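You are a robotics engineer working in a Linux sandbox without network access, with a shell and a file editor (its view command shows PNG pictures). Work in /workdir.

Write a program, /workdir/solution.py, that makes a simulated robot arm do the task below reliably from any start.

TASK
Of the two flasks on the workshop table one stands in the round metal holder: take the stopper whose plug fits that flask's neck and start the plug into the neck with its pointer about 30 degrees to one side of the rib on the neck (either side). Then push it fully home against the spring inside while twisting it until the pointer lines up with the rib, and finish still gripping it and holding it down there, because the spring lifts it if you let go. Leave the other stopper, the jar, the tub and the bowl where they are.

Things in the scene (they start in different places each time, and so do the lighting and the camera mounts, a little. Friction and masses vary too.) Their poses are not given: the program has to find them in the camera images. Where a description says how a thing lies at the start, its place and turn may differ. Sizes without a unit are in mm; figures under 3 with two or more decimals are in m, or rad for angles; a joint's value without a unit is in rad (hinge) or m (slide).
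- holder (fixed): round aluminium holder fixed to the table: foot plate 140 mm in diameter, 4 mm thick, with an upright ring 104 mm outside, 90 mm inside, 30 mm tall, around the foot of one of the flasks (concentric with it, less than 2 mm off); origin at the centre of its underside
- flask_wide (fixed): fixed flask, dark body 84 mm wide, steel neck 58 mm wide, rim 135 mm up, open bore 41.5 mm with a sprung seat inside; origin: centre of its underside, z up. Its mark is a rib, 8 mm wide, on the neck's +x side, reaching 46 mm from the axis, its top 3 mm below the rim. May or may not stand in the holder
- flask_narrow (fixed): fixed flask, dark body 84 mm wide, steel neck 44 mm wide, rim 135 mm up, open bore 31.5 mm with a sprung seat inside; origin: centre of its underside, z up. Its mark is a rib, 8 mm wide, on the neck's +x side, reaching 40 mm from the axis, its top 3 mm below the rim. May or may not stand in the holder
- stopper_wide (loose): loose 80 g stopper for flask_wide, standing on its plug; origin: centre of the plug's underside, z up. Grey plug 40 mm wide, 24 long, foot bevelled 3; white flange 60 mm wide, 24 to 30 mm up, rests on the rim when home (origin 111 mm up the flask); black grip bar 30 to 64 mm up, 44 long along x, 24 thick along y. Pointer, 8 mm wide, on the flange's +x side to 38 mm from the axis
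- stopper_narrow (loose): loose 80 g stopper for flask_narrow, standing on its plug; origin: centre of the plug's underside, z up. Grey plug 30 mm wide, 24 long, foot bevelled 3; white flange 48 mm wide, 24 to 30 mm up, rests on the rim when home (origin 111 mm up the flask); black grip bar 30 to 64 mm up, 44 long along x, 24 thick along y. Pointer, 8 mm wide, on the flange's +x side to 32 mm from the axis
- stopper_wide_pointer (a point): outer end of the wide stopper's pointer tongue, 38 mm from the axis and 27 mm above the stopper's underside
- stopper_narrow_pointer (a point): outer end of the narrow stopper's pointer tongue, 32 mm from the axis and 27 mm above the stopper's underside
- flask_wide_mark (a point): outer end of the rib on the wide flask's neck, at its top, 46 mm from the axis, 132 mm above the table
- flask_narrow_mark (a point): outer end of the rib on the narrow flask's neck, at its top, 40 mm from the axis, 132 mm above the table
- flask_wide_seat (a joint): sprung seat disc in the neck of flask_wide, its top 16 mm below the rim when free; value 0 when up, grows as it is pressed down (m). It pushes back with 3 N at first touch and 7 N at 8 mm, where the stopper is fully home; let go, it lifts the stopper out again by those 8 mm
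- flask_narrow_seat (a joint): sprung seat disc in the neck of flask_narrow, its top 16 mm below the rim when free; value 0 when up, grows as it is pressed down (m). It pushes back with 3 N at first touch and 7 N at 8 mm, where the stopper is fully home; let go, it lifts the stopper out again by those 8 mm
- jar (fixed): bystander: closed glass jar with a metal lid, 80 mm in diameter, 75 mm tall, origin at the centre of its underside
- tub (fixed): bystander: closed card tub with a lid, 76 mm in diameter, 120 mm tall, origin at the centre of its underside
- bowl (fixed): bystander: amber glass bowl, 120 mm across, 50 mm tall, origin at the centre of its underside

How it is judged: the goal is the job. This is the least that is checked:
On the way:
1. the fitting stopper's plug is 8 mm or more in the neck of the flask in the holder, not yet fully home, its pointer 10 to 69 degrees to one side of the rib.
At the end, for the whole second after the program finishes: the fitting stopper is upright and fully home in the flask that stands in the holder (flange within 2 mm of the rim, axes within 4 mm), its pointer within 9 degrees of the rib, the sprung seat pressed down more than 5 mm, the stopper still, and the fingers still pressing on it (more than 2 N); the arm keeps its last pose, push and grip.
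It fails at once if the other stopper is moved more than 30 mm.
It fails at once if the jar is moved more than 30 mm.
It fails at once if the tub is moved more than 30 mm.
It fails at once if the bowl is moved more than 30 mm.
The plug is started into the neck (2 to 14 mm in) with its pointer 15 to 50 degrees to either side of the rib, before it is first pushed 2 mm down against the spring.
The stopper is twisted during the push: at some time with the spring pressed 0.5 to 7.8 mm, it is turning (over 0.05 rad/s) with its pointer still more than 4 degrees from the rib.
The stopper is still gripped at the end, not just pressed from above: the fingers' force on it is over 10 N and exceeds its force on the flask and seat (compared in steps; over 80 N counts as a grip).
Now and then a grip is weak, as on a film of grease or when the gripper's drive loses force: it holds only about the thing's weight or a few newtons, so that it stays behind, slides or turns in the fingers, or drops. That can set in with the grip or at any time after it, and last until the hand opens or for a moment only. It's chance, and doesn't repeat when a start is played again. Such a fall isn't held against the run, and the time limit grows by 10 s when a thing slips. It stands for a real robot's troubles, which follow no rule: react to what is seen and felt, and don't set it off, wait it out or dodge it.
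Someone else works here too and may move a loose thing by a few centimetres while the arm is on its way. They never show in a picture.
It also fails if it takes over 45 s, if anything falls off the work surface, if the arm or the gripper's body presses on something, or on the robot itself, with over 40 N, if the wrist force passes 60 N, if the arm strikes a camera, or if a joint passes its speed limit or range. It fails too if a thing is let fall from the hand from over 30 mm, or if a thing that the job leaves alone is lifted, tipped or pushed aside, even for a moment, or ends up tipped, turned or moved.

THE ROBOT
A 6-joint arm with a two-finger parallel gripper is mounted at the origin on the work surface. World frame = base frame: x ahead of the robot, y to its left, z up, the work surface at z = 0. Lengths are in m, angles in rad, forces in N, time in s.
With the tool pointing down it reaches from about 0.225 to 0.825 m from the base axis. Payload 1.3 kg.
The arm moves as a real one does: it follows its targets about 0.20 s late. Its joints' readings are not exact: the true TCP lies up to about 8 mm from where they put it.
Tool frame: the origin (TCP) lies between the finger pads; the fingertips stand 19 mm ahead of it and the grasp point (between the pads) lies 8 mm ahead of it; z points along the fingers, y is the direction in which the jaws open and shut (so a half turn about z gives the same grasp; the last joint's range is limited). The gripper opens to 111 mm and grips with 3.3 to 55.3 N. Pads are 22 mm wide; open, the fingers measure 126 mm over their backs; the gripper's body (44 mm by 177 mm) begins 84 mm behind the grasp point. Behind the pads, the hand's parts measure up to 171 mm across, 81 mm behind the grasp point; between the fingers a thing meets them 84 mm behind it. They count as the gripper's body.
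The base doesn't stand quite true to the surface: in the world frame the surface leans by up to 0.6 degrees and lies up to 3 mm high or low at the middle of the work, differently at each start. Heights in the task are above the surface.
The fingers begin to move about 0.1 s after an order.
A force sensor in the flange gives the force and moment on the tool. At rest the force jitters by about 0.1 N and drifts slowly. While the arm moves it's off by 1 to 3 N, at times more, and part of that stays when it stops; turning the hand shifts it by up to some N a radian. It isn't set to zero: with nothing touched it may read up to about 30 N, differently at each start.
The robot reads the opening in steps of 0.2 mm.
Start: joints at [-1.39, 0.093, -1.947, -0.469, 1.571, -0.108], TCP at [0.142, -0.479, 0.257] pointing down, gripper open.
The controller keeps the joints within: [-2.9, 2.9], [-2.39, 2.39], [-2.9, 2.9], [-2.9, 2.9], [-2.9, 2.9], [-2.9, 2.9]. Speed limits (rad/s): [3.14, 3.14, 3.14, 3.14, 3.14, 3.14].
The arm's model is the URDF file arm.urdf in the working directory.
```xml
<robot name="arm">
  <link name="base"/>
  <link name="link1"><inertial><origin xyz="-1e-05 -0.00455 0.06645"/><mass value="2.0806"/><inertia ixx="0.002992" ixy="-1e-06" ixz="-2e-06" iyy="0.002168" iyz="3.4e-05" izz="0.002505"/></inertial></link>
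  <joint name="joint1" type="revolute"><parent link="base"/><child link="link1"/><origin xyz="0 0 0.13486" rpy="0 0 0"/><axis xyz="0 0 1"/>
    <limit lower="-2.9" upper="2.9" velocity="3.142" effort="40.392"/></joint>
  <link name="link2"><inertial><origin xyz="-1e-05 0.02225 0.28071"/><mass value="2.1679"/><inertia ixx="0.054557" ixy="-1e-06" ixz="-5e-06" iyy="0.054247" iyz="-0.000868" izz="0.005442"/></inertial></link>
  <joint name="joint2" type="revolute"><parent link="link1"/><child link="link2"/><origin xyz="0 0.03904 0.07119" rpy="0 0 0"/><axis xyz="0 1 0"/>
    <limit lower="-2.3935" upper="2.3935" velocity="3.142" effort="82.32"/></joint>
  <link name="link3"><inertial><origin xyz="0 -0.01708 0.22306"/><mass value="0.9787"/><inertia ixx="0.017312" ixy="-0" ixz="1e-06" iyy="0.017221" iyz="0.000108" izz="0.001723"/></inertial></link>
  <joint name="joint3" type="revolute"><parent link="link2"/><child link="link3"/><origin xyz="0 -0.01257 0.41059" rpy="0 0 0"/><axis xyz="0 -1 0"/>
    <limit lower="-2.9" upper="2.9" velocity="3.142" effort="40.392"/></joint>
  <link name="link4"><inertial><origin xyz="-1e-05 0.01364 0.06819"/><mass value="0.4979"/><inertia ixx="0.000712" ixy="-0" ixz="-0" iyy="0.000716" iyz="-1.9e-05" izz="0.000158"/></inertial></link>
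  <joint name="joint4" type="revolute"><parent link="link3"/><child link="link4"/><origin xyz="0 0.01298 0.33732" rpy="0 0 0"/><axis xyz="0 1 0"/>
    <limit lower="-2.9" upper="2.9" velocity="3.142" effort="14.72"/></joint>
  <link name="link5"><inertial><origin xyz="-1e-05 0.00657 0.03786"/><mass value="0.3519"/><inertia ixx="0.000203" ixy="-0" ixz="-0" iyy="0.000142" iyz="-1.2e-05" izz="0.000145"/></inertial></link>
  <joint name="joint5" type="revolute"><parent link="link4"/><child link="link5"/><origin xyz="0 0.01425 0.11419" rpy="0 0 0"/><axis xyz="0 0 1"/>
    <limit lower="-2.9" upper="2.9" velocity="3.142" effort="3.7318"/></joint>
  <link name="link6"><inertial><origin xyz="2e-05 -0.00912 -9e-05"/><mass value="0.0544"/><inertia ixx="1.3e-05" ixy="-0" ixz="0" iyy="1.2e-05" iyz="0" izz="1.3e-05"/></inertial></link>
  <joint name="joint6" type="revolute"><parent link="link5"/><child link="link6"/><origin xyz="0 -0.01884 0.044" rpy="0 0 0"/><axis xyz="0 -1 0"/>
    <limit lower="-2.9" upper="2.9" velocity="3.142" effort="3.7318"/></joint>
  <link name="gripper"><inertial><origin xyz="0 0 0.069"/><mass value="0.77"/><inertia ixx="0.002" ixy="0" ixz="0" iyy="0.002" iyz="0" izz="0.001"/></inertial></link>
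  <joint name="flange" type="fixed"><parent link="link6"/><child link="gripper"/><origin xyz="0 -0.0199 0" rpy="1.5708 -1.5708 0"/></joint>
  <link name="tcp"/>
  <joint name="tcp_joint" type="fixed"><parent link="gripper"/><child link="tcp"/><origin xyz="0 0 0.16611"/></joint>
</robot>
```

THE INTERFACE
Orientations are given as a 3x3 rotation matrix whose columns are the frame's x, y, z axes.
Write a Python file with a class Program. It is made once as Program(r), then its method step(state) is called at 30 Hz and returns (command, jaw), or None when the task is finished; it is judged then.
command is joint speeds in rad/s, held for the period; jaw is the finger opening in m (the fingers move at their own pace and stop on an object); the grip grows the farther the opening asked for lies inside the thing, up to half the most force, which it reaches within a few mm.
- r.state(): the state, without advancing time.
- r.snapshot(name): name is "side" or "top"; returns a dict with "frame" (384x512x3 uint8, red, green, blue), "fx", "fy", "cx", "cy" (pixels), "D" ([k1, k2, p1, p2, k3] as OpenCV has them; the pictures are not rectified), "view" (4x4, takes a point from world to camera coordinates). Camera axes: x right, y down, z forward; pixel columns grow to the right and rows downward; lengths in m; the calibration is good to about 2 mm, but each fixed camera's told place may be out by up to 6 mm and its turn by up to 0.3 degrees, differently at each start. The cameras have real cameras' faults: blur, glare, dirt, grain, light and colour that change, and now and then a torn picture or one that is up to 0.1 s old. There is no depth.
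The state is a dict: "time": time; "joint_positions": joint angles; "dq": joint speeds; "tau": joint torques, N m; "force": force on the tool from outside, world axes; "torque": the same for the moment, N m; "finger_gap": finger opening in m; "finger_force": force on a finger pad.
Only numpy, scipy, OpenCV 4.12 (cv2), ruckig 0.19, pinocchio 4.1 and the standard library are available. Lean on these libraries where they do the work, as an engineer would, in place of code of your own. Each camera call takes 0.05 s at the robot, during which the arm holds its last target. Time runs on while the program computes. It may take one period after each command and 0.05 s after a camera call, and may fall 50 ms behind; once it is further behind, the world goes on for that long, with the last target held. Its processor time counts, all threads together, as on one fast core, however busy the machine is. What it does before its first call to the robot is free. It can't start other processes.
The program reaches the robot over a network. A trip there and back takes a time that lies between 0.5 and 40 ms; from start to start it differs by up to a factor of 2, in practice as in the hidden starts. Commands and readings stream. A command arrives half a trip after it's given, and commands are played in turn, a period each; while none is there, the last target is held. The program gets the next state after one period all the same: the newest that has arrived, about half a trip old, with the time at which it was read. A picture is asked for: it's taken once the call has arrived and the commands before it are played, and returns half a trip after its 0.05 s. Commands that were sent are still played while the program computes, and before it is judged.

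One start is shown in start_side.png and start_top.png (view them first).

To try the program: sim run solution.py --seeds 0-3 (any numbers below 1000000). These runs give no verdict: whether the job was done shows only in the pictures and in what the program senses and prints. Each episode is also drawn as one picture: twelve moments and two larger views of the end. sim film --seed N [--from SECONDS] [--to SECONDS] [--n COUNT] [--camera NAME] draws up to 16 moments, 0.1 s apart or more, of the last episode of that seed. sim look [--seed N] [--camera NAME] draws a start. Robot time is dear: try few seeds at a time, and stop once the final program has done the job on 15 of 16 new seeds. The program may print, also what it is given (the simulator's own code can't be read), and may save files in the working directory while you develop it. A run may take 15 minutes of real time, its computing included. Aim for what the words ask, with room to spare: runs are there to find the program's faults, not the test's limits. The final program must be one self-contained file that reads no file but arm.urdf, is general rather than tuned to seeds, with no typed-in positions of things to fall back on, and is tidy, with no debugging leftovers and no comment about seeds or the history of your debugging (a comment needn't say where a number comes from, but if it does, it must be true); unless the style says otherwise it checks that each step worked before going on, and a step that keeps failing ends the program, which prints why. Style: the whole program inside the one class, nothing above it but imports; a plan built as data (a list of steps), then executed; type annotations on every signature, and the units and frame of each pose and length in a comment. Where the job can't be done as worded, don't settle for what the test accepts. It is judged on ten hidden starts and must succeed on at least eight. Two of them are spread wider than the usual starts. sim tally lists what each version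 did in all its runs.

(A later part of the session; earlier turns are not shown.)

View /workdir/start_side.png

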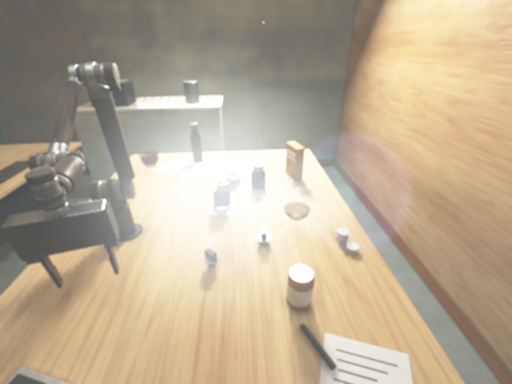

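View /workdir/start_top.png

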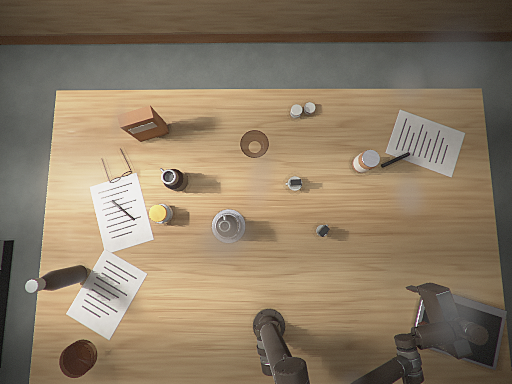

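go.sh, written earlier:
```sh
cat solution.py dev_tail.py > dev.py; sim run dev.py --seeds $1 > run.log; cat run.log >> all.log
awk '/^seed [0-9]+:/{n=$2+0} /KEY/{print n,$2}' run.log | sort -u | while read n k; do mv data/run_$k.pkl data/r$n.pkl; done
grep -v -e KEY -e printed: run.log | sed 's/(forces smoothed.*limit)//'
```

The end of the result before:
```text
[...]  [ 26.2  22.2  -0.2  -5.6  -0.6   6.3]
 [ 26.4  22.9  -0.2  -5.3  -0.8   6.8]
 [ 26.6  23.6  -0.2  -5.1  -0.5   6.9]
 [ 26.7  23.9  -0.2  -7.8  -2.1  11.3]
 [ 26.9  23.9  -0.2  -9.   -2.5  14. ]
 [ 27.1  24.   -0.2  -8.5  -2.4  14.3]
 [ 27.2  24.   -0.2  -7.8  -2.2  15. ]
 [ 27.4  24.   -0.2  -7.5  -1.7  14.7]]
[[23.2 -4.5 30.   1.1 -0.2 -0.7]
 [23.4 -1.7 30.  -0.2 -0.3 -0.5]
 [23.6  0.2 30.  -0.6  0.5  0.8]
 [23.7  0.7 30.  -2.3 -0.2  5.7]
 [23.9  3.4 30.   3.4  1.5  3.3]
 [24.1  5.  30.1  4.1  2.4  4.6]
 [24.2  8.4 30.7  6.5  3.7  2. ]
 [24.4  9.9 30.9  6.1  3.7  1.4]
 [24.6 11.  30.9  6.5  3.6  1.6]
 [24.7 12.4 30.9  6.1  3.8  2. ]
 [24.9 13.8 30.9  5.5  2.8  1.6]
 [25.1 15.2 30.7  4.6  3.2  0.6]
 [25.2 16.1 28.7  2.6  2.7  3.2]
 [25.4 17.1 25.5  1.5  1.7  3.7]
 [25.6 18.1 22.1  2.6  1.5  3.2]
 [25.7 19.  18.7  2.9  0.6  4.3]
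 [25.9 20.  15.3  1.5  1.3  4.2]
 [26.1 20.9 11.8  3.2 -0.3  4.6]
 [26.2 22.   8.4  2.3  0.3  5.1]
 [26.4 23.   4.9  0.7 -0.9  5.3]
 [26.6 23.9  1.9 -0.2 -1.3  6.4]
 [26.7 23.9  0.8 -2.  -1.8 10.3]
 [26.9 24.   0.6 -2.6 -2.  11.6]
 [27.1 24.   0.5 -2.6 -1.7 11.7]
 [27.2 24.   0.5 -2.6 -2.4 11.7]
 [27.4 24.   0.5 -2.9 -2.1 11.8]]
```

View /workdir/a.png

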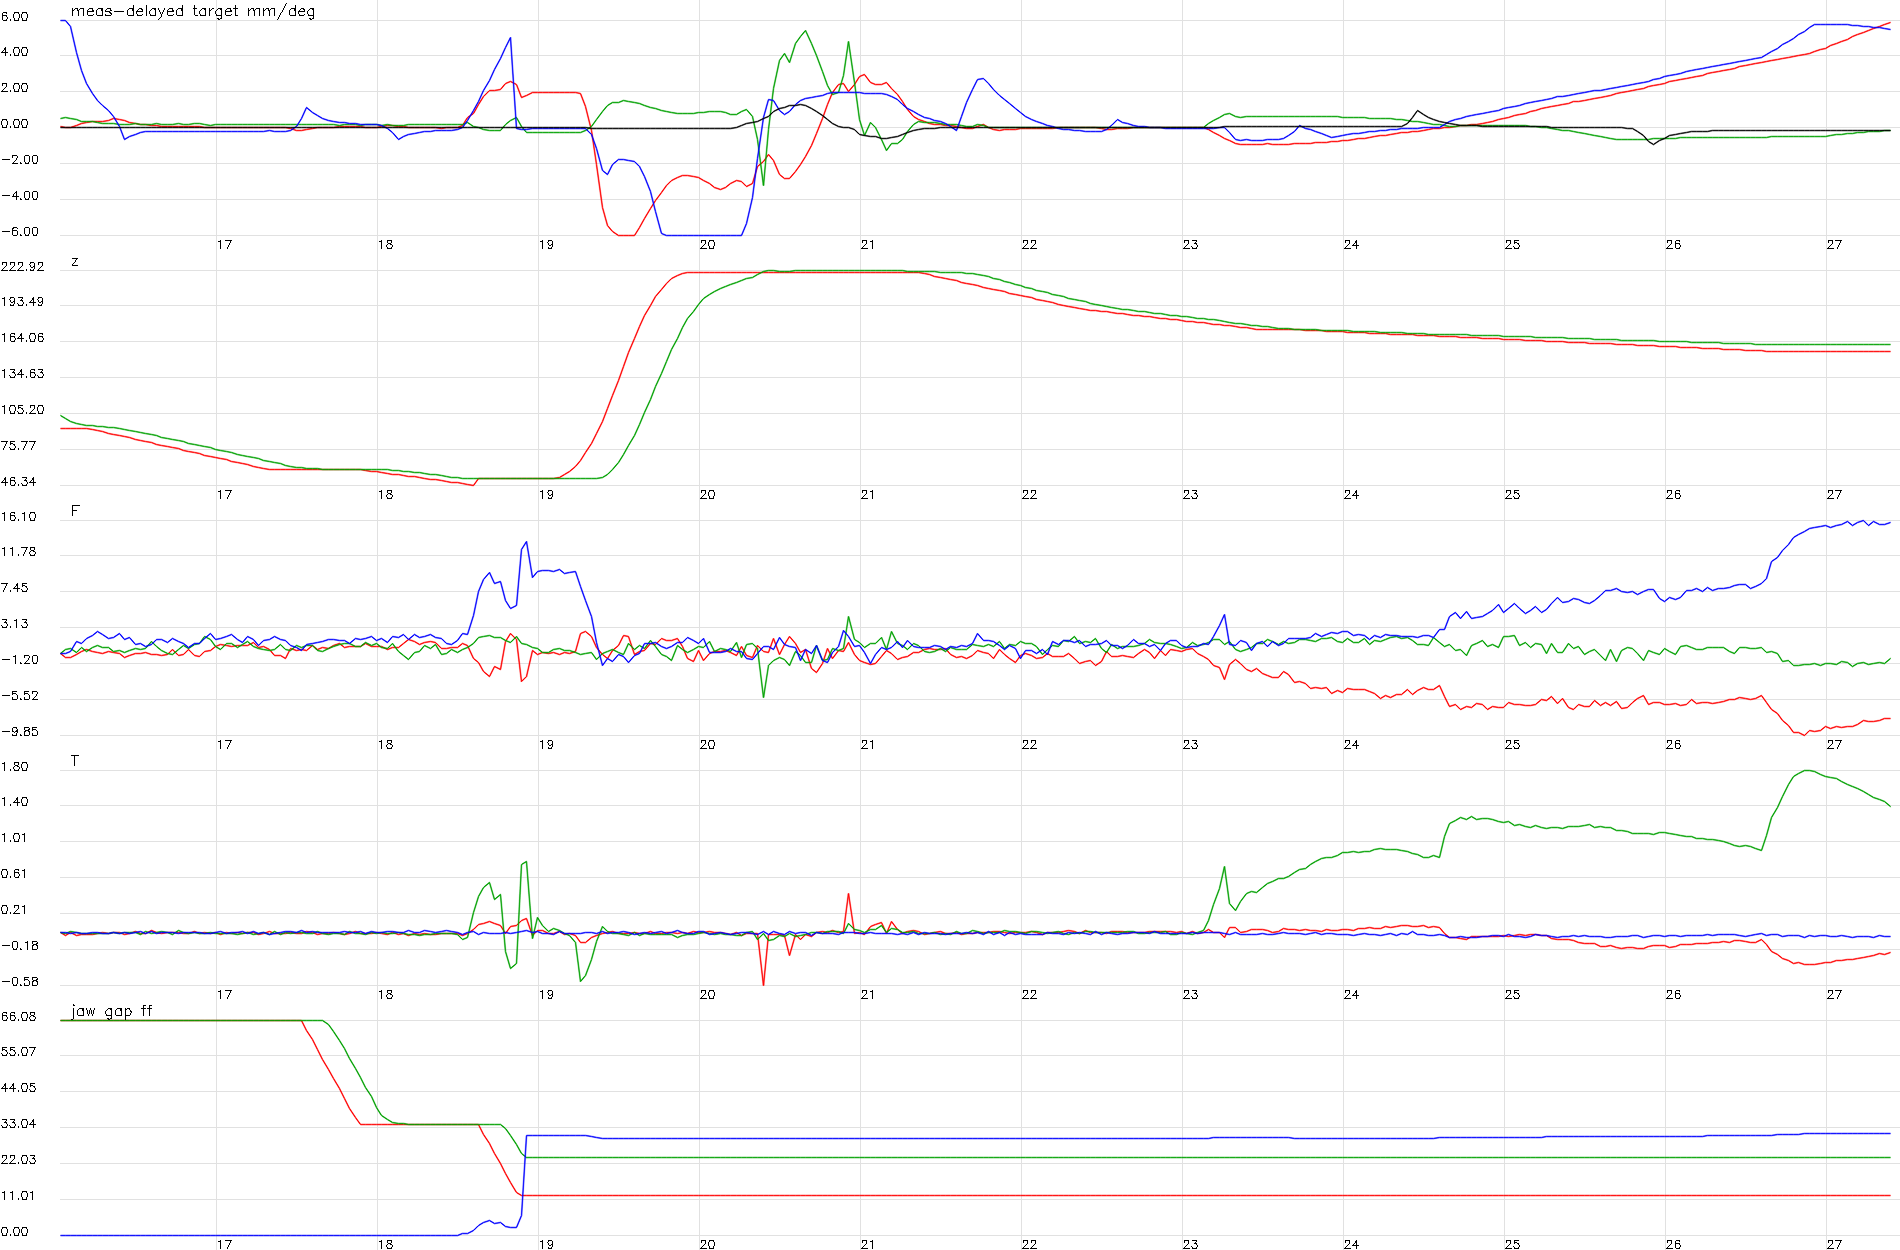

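```bash
cd /workdir; bash go.sh 7-22 | grep -v -e drawn -e 'see flask'
```

```text
seed 7: ran (28.25 s, 0.53 s of it while the program computed)
  peaks : {'wrist_N': 16.28, 'joint_speed': 0.79}
    narrow rib -24 neck (0.559+0.07j) off (5.8+0.3j) tz 7.5
     look 11.6 {'narrow': [614, -226, 77]}
     look 13.6 {'narrow': [614, -226, 77], 'wide': [468, -74, 109]}
    start plug depth 10.0 xy(bar frame) (1.3-0.2j) F [4.7 0.2 0.6] ff 29.5 gap 23.9 yawerr 30.0
    hold down depth 23.9 xy(bar frame) (2.8+0.5j) F [-3.7 -0.3 13.6] ff 30.2 gap 23.9 yawerr 0.5
    Done: the narrow stopper is home, lined up with the rib and held down.
seed 8: ran (34.32 s, 0.53 s of it while the program computed)
  peaks : {'wrist_N': 12.34, 'joint_speed': 0.55}; upsets: ['stopper_wide was moved 16 mm at 15.2 s']
    wide rib 9 neck (0.556+0.127j) off (3.3+2.5j) tz 5.6
     look 12.1 {'narrow': [634, -144, 65], 'wide': [407, -135, -108]}
     look 14.3 {'narrow': [634, -145, 66], 'wide': [407, -135, -106]}
    start plug depth 10.7 xy(bar frame) (11.7-1.1j) F [ 3.1 -0.1  1.1] ff 28.5 gap 24.3 yawerr -30.5
    hold down depth 24.0 xy(bar frame) (12.6-0.7j) F [-2.3 -0.4 13. ] ff 30.9 gap 24.3 yawerr 0.6
    Done: the wide stopper is home, lined up with the rib and held down.
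seed 9: ran (42.09 s, 0.51 s of it while the program computed)
  peaks : {'wrist_N': 22.27, 'joint_speed': 0.56}; upsets: ['stopper_wide was moved 22 mm at 24.8 s']
    12.5 s: 'feel rib' failed: the rib is not felt where it was seen
    wide rib 58 neck (0.532+0.127j) off (-3.2-2.5j) tz 4.6
     look 23.3 {'narrow': [680, -230, -142], 'wide': [454, -174, 5]}
     look 25.4 {'narrow': [680, -231, -141], 'wide': [434, -184, 7]}
     SAG 31.9
    start plug depth 15.6 xy(bar frame) (0.6-0.5j) F [-0.8  0.4  3. ] ff 27.8 gap 23.9 yawerr -30.2
    hold down depth 23.7 xy(bar frame) (0.6-0.7j) F [-1.2  0.3 12.9] ff 28.9 gap 23.9 yawerr -0.7
    Done: the wide stopper is home, lined up with the rib and held down.
seed 10: ran (28.15 s, 0.5 s of it while the program computed)
  peaks : {'wrist_N': 13.43, 'joint_speed': 0.74}
    narrow rib -16 neck (0.486+0.076j) off (4.1-0.4j) tz 7.3
     look 11.7 {'narrow': [561, -258, 60], 'wide': [503, -149, 10]}
     look 13.8 {'narrow': [561, -259, 61], 'wide': [502, -150, 10]}
    start plug depth 10.5 xy(bar frame) (0.9-0.1j) F [3.4 0.6 1.3] ff 28.6 gap 23.9 yawerr 30.0
    hold down depth 23.7 xy(bar frame) (2.3+0.5j) F [-4.1 -0.1 14.3] ff 30.9 gap 23.9 yawerr 0.5
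    Done: the narrow stopper is home, lined up with the rib and held down.
seed 11: ran (29.01 s, 0.56 s of it while the program computed)
  peaks : {'wrist_N': 16.92, 'joint_speed': 0.82}
    wide rib -64 neck (0.479+0.223j) off (10.8+1.9j) tz 2.0
     look 11.9 {'narrow': [595, -236, -86], 'wide': [353, -273, -168]}
     look 14.1 {'narrow': [595, -236, -86], 'wide': [352, -273, -169]}
    start plug depth 10.8 xy(bar frame) (1.9+0.3j) F [0.  3.7 1.1] ff 28.0 gap 23.9 yawerr -29.9
    hold down depth 23.7 xy(bar frame) (2.8-0.1j) F [-6.6  0.8 13.5] ff 27.8 gap 23.9 yawerr -0.7
    Done: the wide stopper is home, lined up with the rib and held down.
seed 12: ran (29.65 s, 0.5 s of it while the program computed)
  peaks : {'wrist_N': 13.91, 'joint_speed': 0.56}
    narrow rib 6 neck (0.419+0.252j) off (1.5-0.8j) tz 5.0
     look 12.1 {'narrow': [675, -165, 164], 'wide': [513, -139, 75]}
     look 14.4 {'narrow': [675, -165, 164], 'wide': [512, -139, 75]}
    start plug depth 10.0 xy(bar frame) (-2.6+0.2j) F [ 5.5 -0.9  1.8] ff 27.5 gap 24.1 yawerr -30.8
    hold down depth 23.8 xy(bar frame) (-3.3-0.7j) F [-3.4 -3.  14.6] ff 28.2 gap 24.1 yawerr -0.3
    Done: the narrow stopper is home, lined up with the rib and held down.
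seed 13: ran (30.06 s, 0.51 s of it while the program computed)
  peaks : {'wrist_N': 14.15, 'joint_speed': 0.56}; upsets: ['stopper_wide was moved 32 mm at 1.9 s']
    narrow rib 33 neck (0.53+0.116j) off (-0.2-2.8j) tz 6.1
     look 11.8 {'narrow': [616, -209, 7], 'wide': [495, -158, 85]}
     look 14.0 {'narrow': [615, -209, 6], 'wide': [495, -159, 84]}
    start plug depth 11.4 xy(bar frame) (-0+0.1j) F [-1.1 -0.5  0.6] ff 27.5 gap 24.1 yawerr 30.0
    hold down depth 23.9 xy(bar frame) (-0.1-0.7j) F [-1.4 -0.2 13. ] ff 29.2 gap 24.1 yawerr 0.0
    Done: the narrow stopper is home, lined up with the rib and held down.
seed 14: ran (28.99 s, 0.54 s of it while the program computed)
  peaks : {'wrist_N': 13.02, 'joint_speed': 0.56}
    wide rib 44 neck (0.602+0.227j) off (7.1-4.2j) tz 6.2
     look 11.9 {'narrow': [470, -266, -111], 'wide': [566, -21, 39]}
     look 14.0 {'narrow': [470, -266, -111], 'wide': [567, -21, 39]}
    start plug depth 11.5 xy(bar frame) (0.3+0.3j) F [-0.6  0.1  1. ] ff 27.8 gap 23.9 yawerr 30.0
    hold down depth 24.2 xy(bar frame) (2.8+0.2j) F [-3.4 -0.5 12.8] ff 33.5 gap 23.9 yawerr 0.2
    Done: the wide stopper is home, lined up with the rib and held down.
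seed 15: ran (33.92 s, 0.5 s of it while the program computed)
  peaks : {'wrist_N': 18.77, 'joint_speed': 0.56}
    wide rib -41 neck (0.444+0.196j) off (4.2-2.1j) tz 3.5
     look 12.0 {'narrow': [616, -168, 125], 'wide': [513, -243, 112]}
     look 14.2 {'narrow': [616, -168, 125], 'wide': [513, -243, 111]}
     SAG 19.2
    start plug depth 11.4 xy(bar frame) (-5.1+0.1j) F [-0.  -0.7  0.4] ff 30.0 gap 23.9 yawerr -30.0
    hold down depth 23.5 xy(bar frame) (-6.2+0j) F [-1.2 -1.1 13. ] ff 30.3 gap 23.9 yawerr -0.1
    Done: the wide stopper is home, lined up with the rib and held down.
seed 16: ran (34.23 s, 0.52 s of it while the program computed)
  peaks : {'wrist_N': 14.96, 'joint_speed': 0.55}; upsets: ['stopper_wide was moved 20 mm at 2.1 s']
    narrow rib 22 neck (0.412+0.225j) off (6.3+6.4j) tz 7.4
     look 11.7 {'narrow': [645, -203, -115], 'wide': [503, -50, 132]}
     look 14.1 {'narrow': [645, -203, -115], 'wide': [503, -50, 132]}
    start plug depth 10.3 xy(bar frame) (-3.5-0.3j) F [1.9 1.4 1.6] ff 29.4 gap 23.9 yawerr -30.1
    hold down depth 23.9 xy(bar frame) (-2.5+1j) F [ 0.9 -1.9 11.8] ff 29.8 gap 23.9 yawerr -0.1
    Done: the narrow stopper is home, lined up with the rib and held down.
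seed 17: ran (32.25 s, 0.53 s of it while the program computed)
  peaks : {'wrist_N': 13.17, 'joint_speed': 0.56}
    wide rib 2 neck (0.594+0.09j) off (10.1-6.6j) tz 7.9
     look 11.5 {'narrow': [651, -152, -38], 'wide': [593, -225, -70]}
     look 13.5 {'narrow': [651, -152, -38], 'wide': [592, -225, -70]}
    start plug depth 10.2 xy(bar frame) (-3.5-0.3j) F [3.  0.4 1.5] ff 28.4 gap 23.9 yawerr -30.1
    hold down depth 23.9 xy(bar frame) (-2.3+0.6j) F [-4.  -2.4 13.6] ff 29.4 gap 23.9 yawerr -0.4
    Done: the wide stopper is home, lined up with the rib and held down.
seed 18: ran (31.49 s, 0.71 s of it while the program computed)
  peaks : {'wrist_N': 13.98, 'joint_speed': 0.69}; upsets: ['stopper_wide was moved 35 mm at 2.2 s']
    wide rib -15 neck (0.444+0.087j) off (2.6-2j) tz 6.5
     look 11.7 {'narrow': [536, -226, 42]}
     look 14.1 {'narrow': [536, -226, 42], 'wide': [499, -38, 101]}
     look 17.0 {'wide': [499, -38, 101]}
    start plug depth 10.1 xy(bar frame) (1.3+0.1j) F [3.6 1.2 1.8] ff 29.3 gap 23.9 yawerr 30.0
    hold down depth 23.8 xy(bar frame) (2.3+0.6j) F [-4.7  0.4 14.7] ff 30.3 gap 23.9 yawerr 0.8
    Done: the wide stopper is home, lined up with the rib and held down.
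seed 19: ran (31.0 s, 0.54 s of it while the program computed)
  peaks : {'wrist_N': 18.46, 'joint_speed': 0.56}
    wide rib -19 neck (0.426+0.26j) off (-0.8-3.3j) tz 6.1
     look 12.3 {'narrow': [495, -123, 147], 'wide': [648, -227, -173]}
     look 14.8 {'narrow': [495, -123, 147], 'wide': [648, -227, -173]}
    start plug depth 11.3 xy(bar frame) (-0.5+0.1j) F [-0.2  0.9  1.1] ff 28.1 gap 23.9 yawerr -30.0
    hold down depth 23.7 xy(bar frame) (-1.2-0.3j) F [-0.2 -0.9 11.9] ff 28.0 gap 23.9 yawerr -0.6
    Done: the wide stopper is home, lined up with the rib and held down.
seed 20: ran (29.13 s, 0.52 s of it while the program computed)
  peaks : {'wrist_N': 22.58, 'joint_speed': 0.77}; upsets: ['stopper_wide was moved 26 mm at 1.6 s']
    wide rib 52 neck (0.519+0.017j) off (4.7+3.2j) tz 6.4
     look 11.3 {'narrow': [517, -198, 40], 'wide': [432, -261, 139]}
     look 13.3 {'narrow': [516, -198, 40], 'wide': [431, -261, 139]}
    start plug depth 11.4 xy(bar frame) (1.1+0.1j) F [0.4 0.4 0.1] ff 31.6 gap 23.9 yawerr 29.9
    hold down depth 23.4 xy(bar frame) (1-0.1j) F [-0.8 -1.6 12.1] ff 31.3 gap 23.9 yawerr 0.8
    Done: the wide stopper is home, lined up with the rib and held down.
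seed 21: ran (32.93 s, 0.71 s of it while the program computed)
  peaks : {'wrist_N': 16.57, 'joint_speed': 0.56}
    wide rib -65 neck (0.575+0.095j) off (-1.5-6.3j) tz 7.3
     look 11.8 {'narrow': [491, -230, 35]}
     look 14.2 {'narrow': [490, -230, 36], 'wide': [603, -23, -105]}
     look 16.9 {'wide': [603, -23, -105]}
    start plug depth 11.4 xy(bar frame) (0.3+0.1j) F [ 0.2 -0.8  0.4] ff 27.8 gap 23.9 yawerr -30.0
    hold down depth 23.8 xy(bar frame) (0.1-0.8j) F [-0.8 -1.4 13. ] ff 29.0 gap 23.9 yawerr -0.1
    Done: the wide stopper is home, lined up with the rib and held down.
seed 22: ran (31.22 s, 0.72 s of it while the program computed)
  peaks : {'wrist_N': 18.37, 'joint_speed': 0.63}
    wide rib 46 neck (0.549-0.028j) off (6.8+1.1j) tz 4.5
     look 11.3 {}
     look 13.5 {'narrow': [483, -151, 109], 'wide': [669, -119, 172]}
     look 16.1 {'narrow': [483, -151, 109], 'wide': [669, -119, 171]}
    start plug depth 11.5 xy(bar frame) (-0.2-0.1j) F [ 0.3  0.5 -0.4] ff 27.3 gap 24.3 yawerr 30.0
    hold down depth 23.8 xy(bar frame) -0.3j F [-7.1  1.1 13.9] ff 29.9 gap 24.3 yawerr 0.9
    Done: the wide stopper is home, lined up with the rib and held down.
16 run
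```

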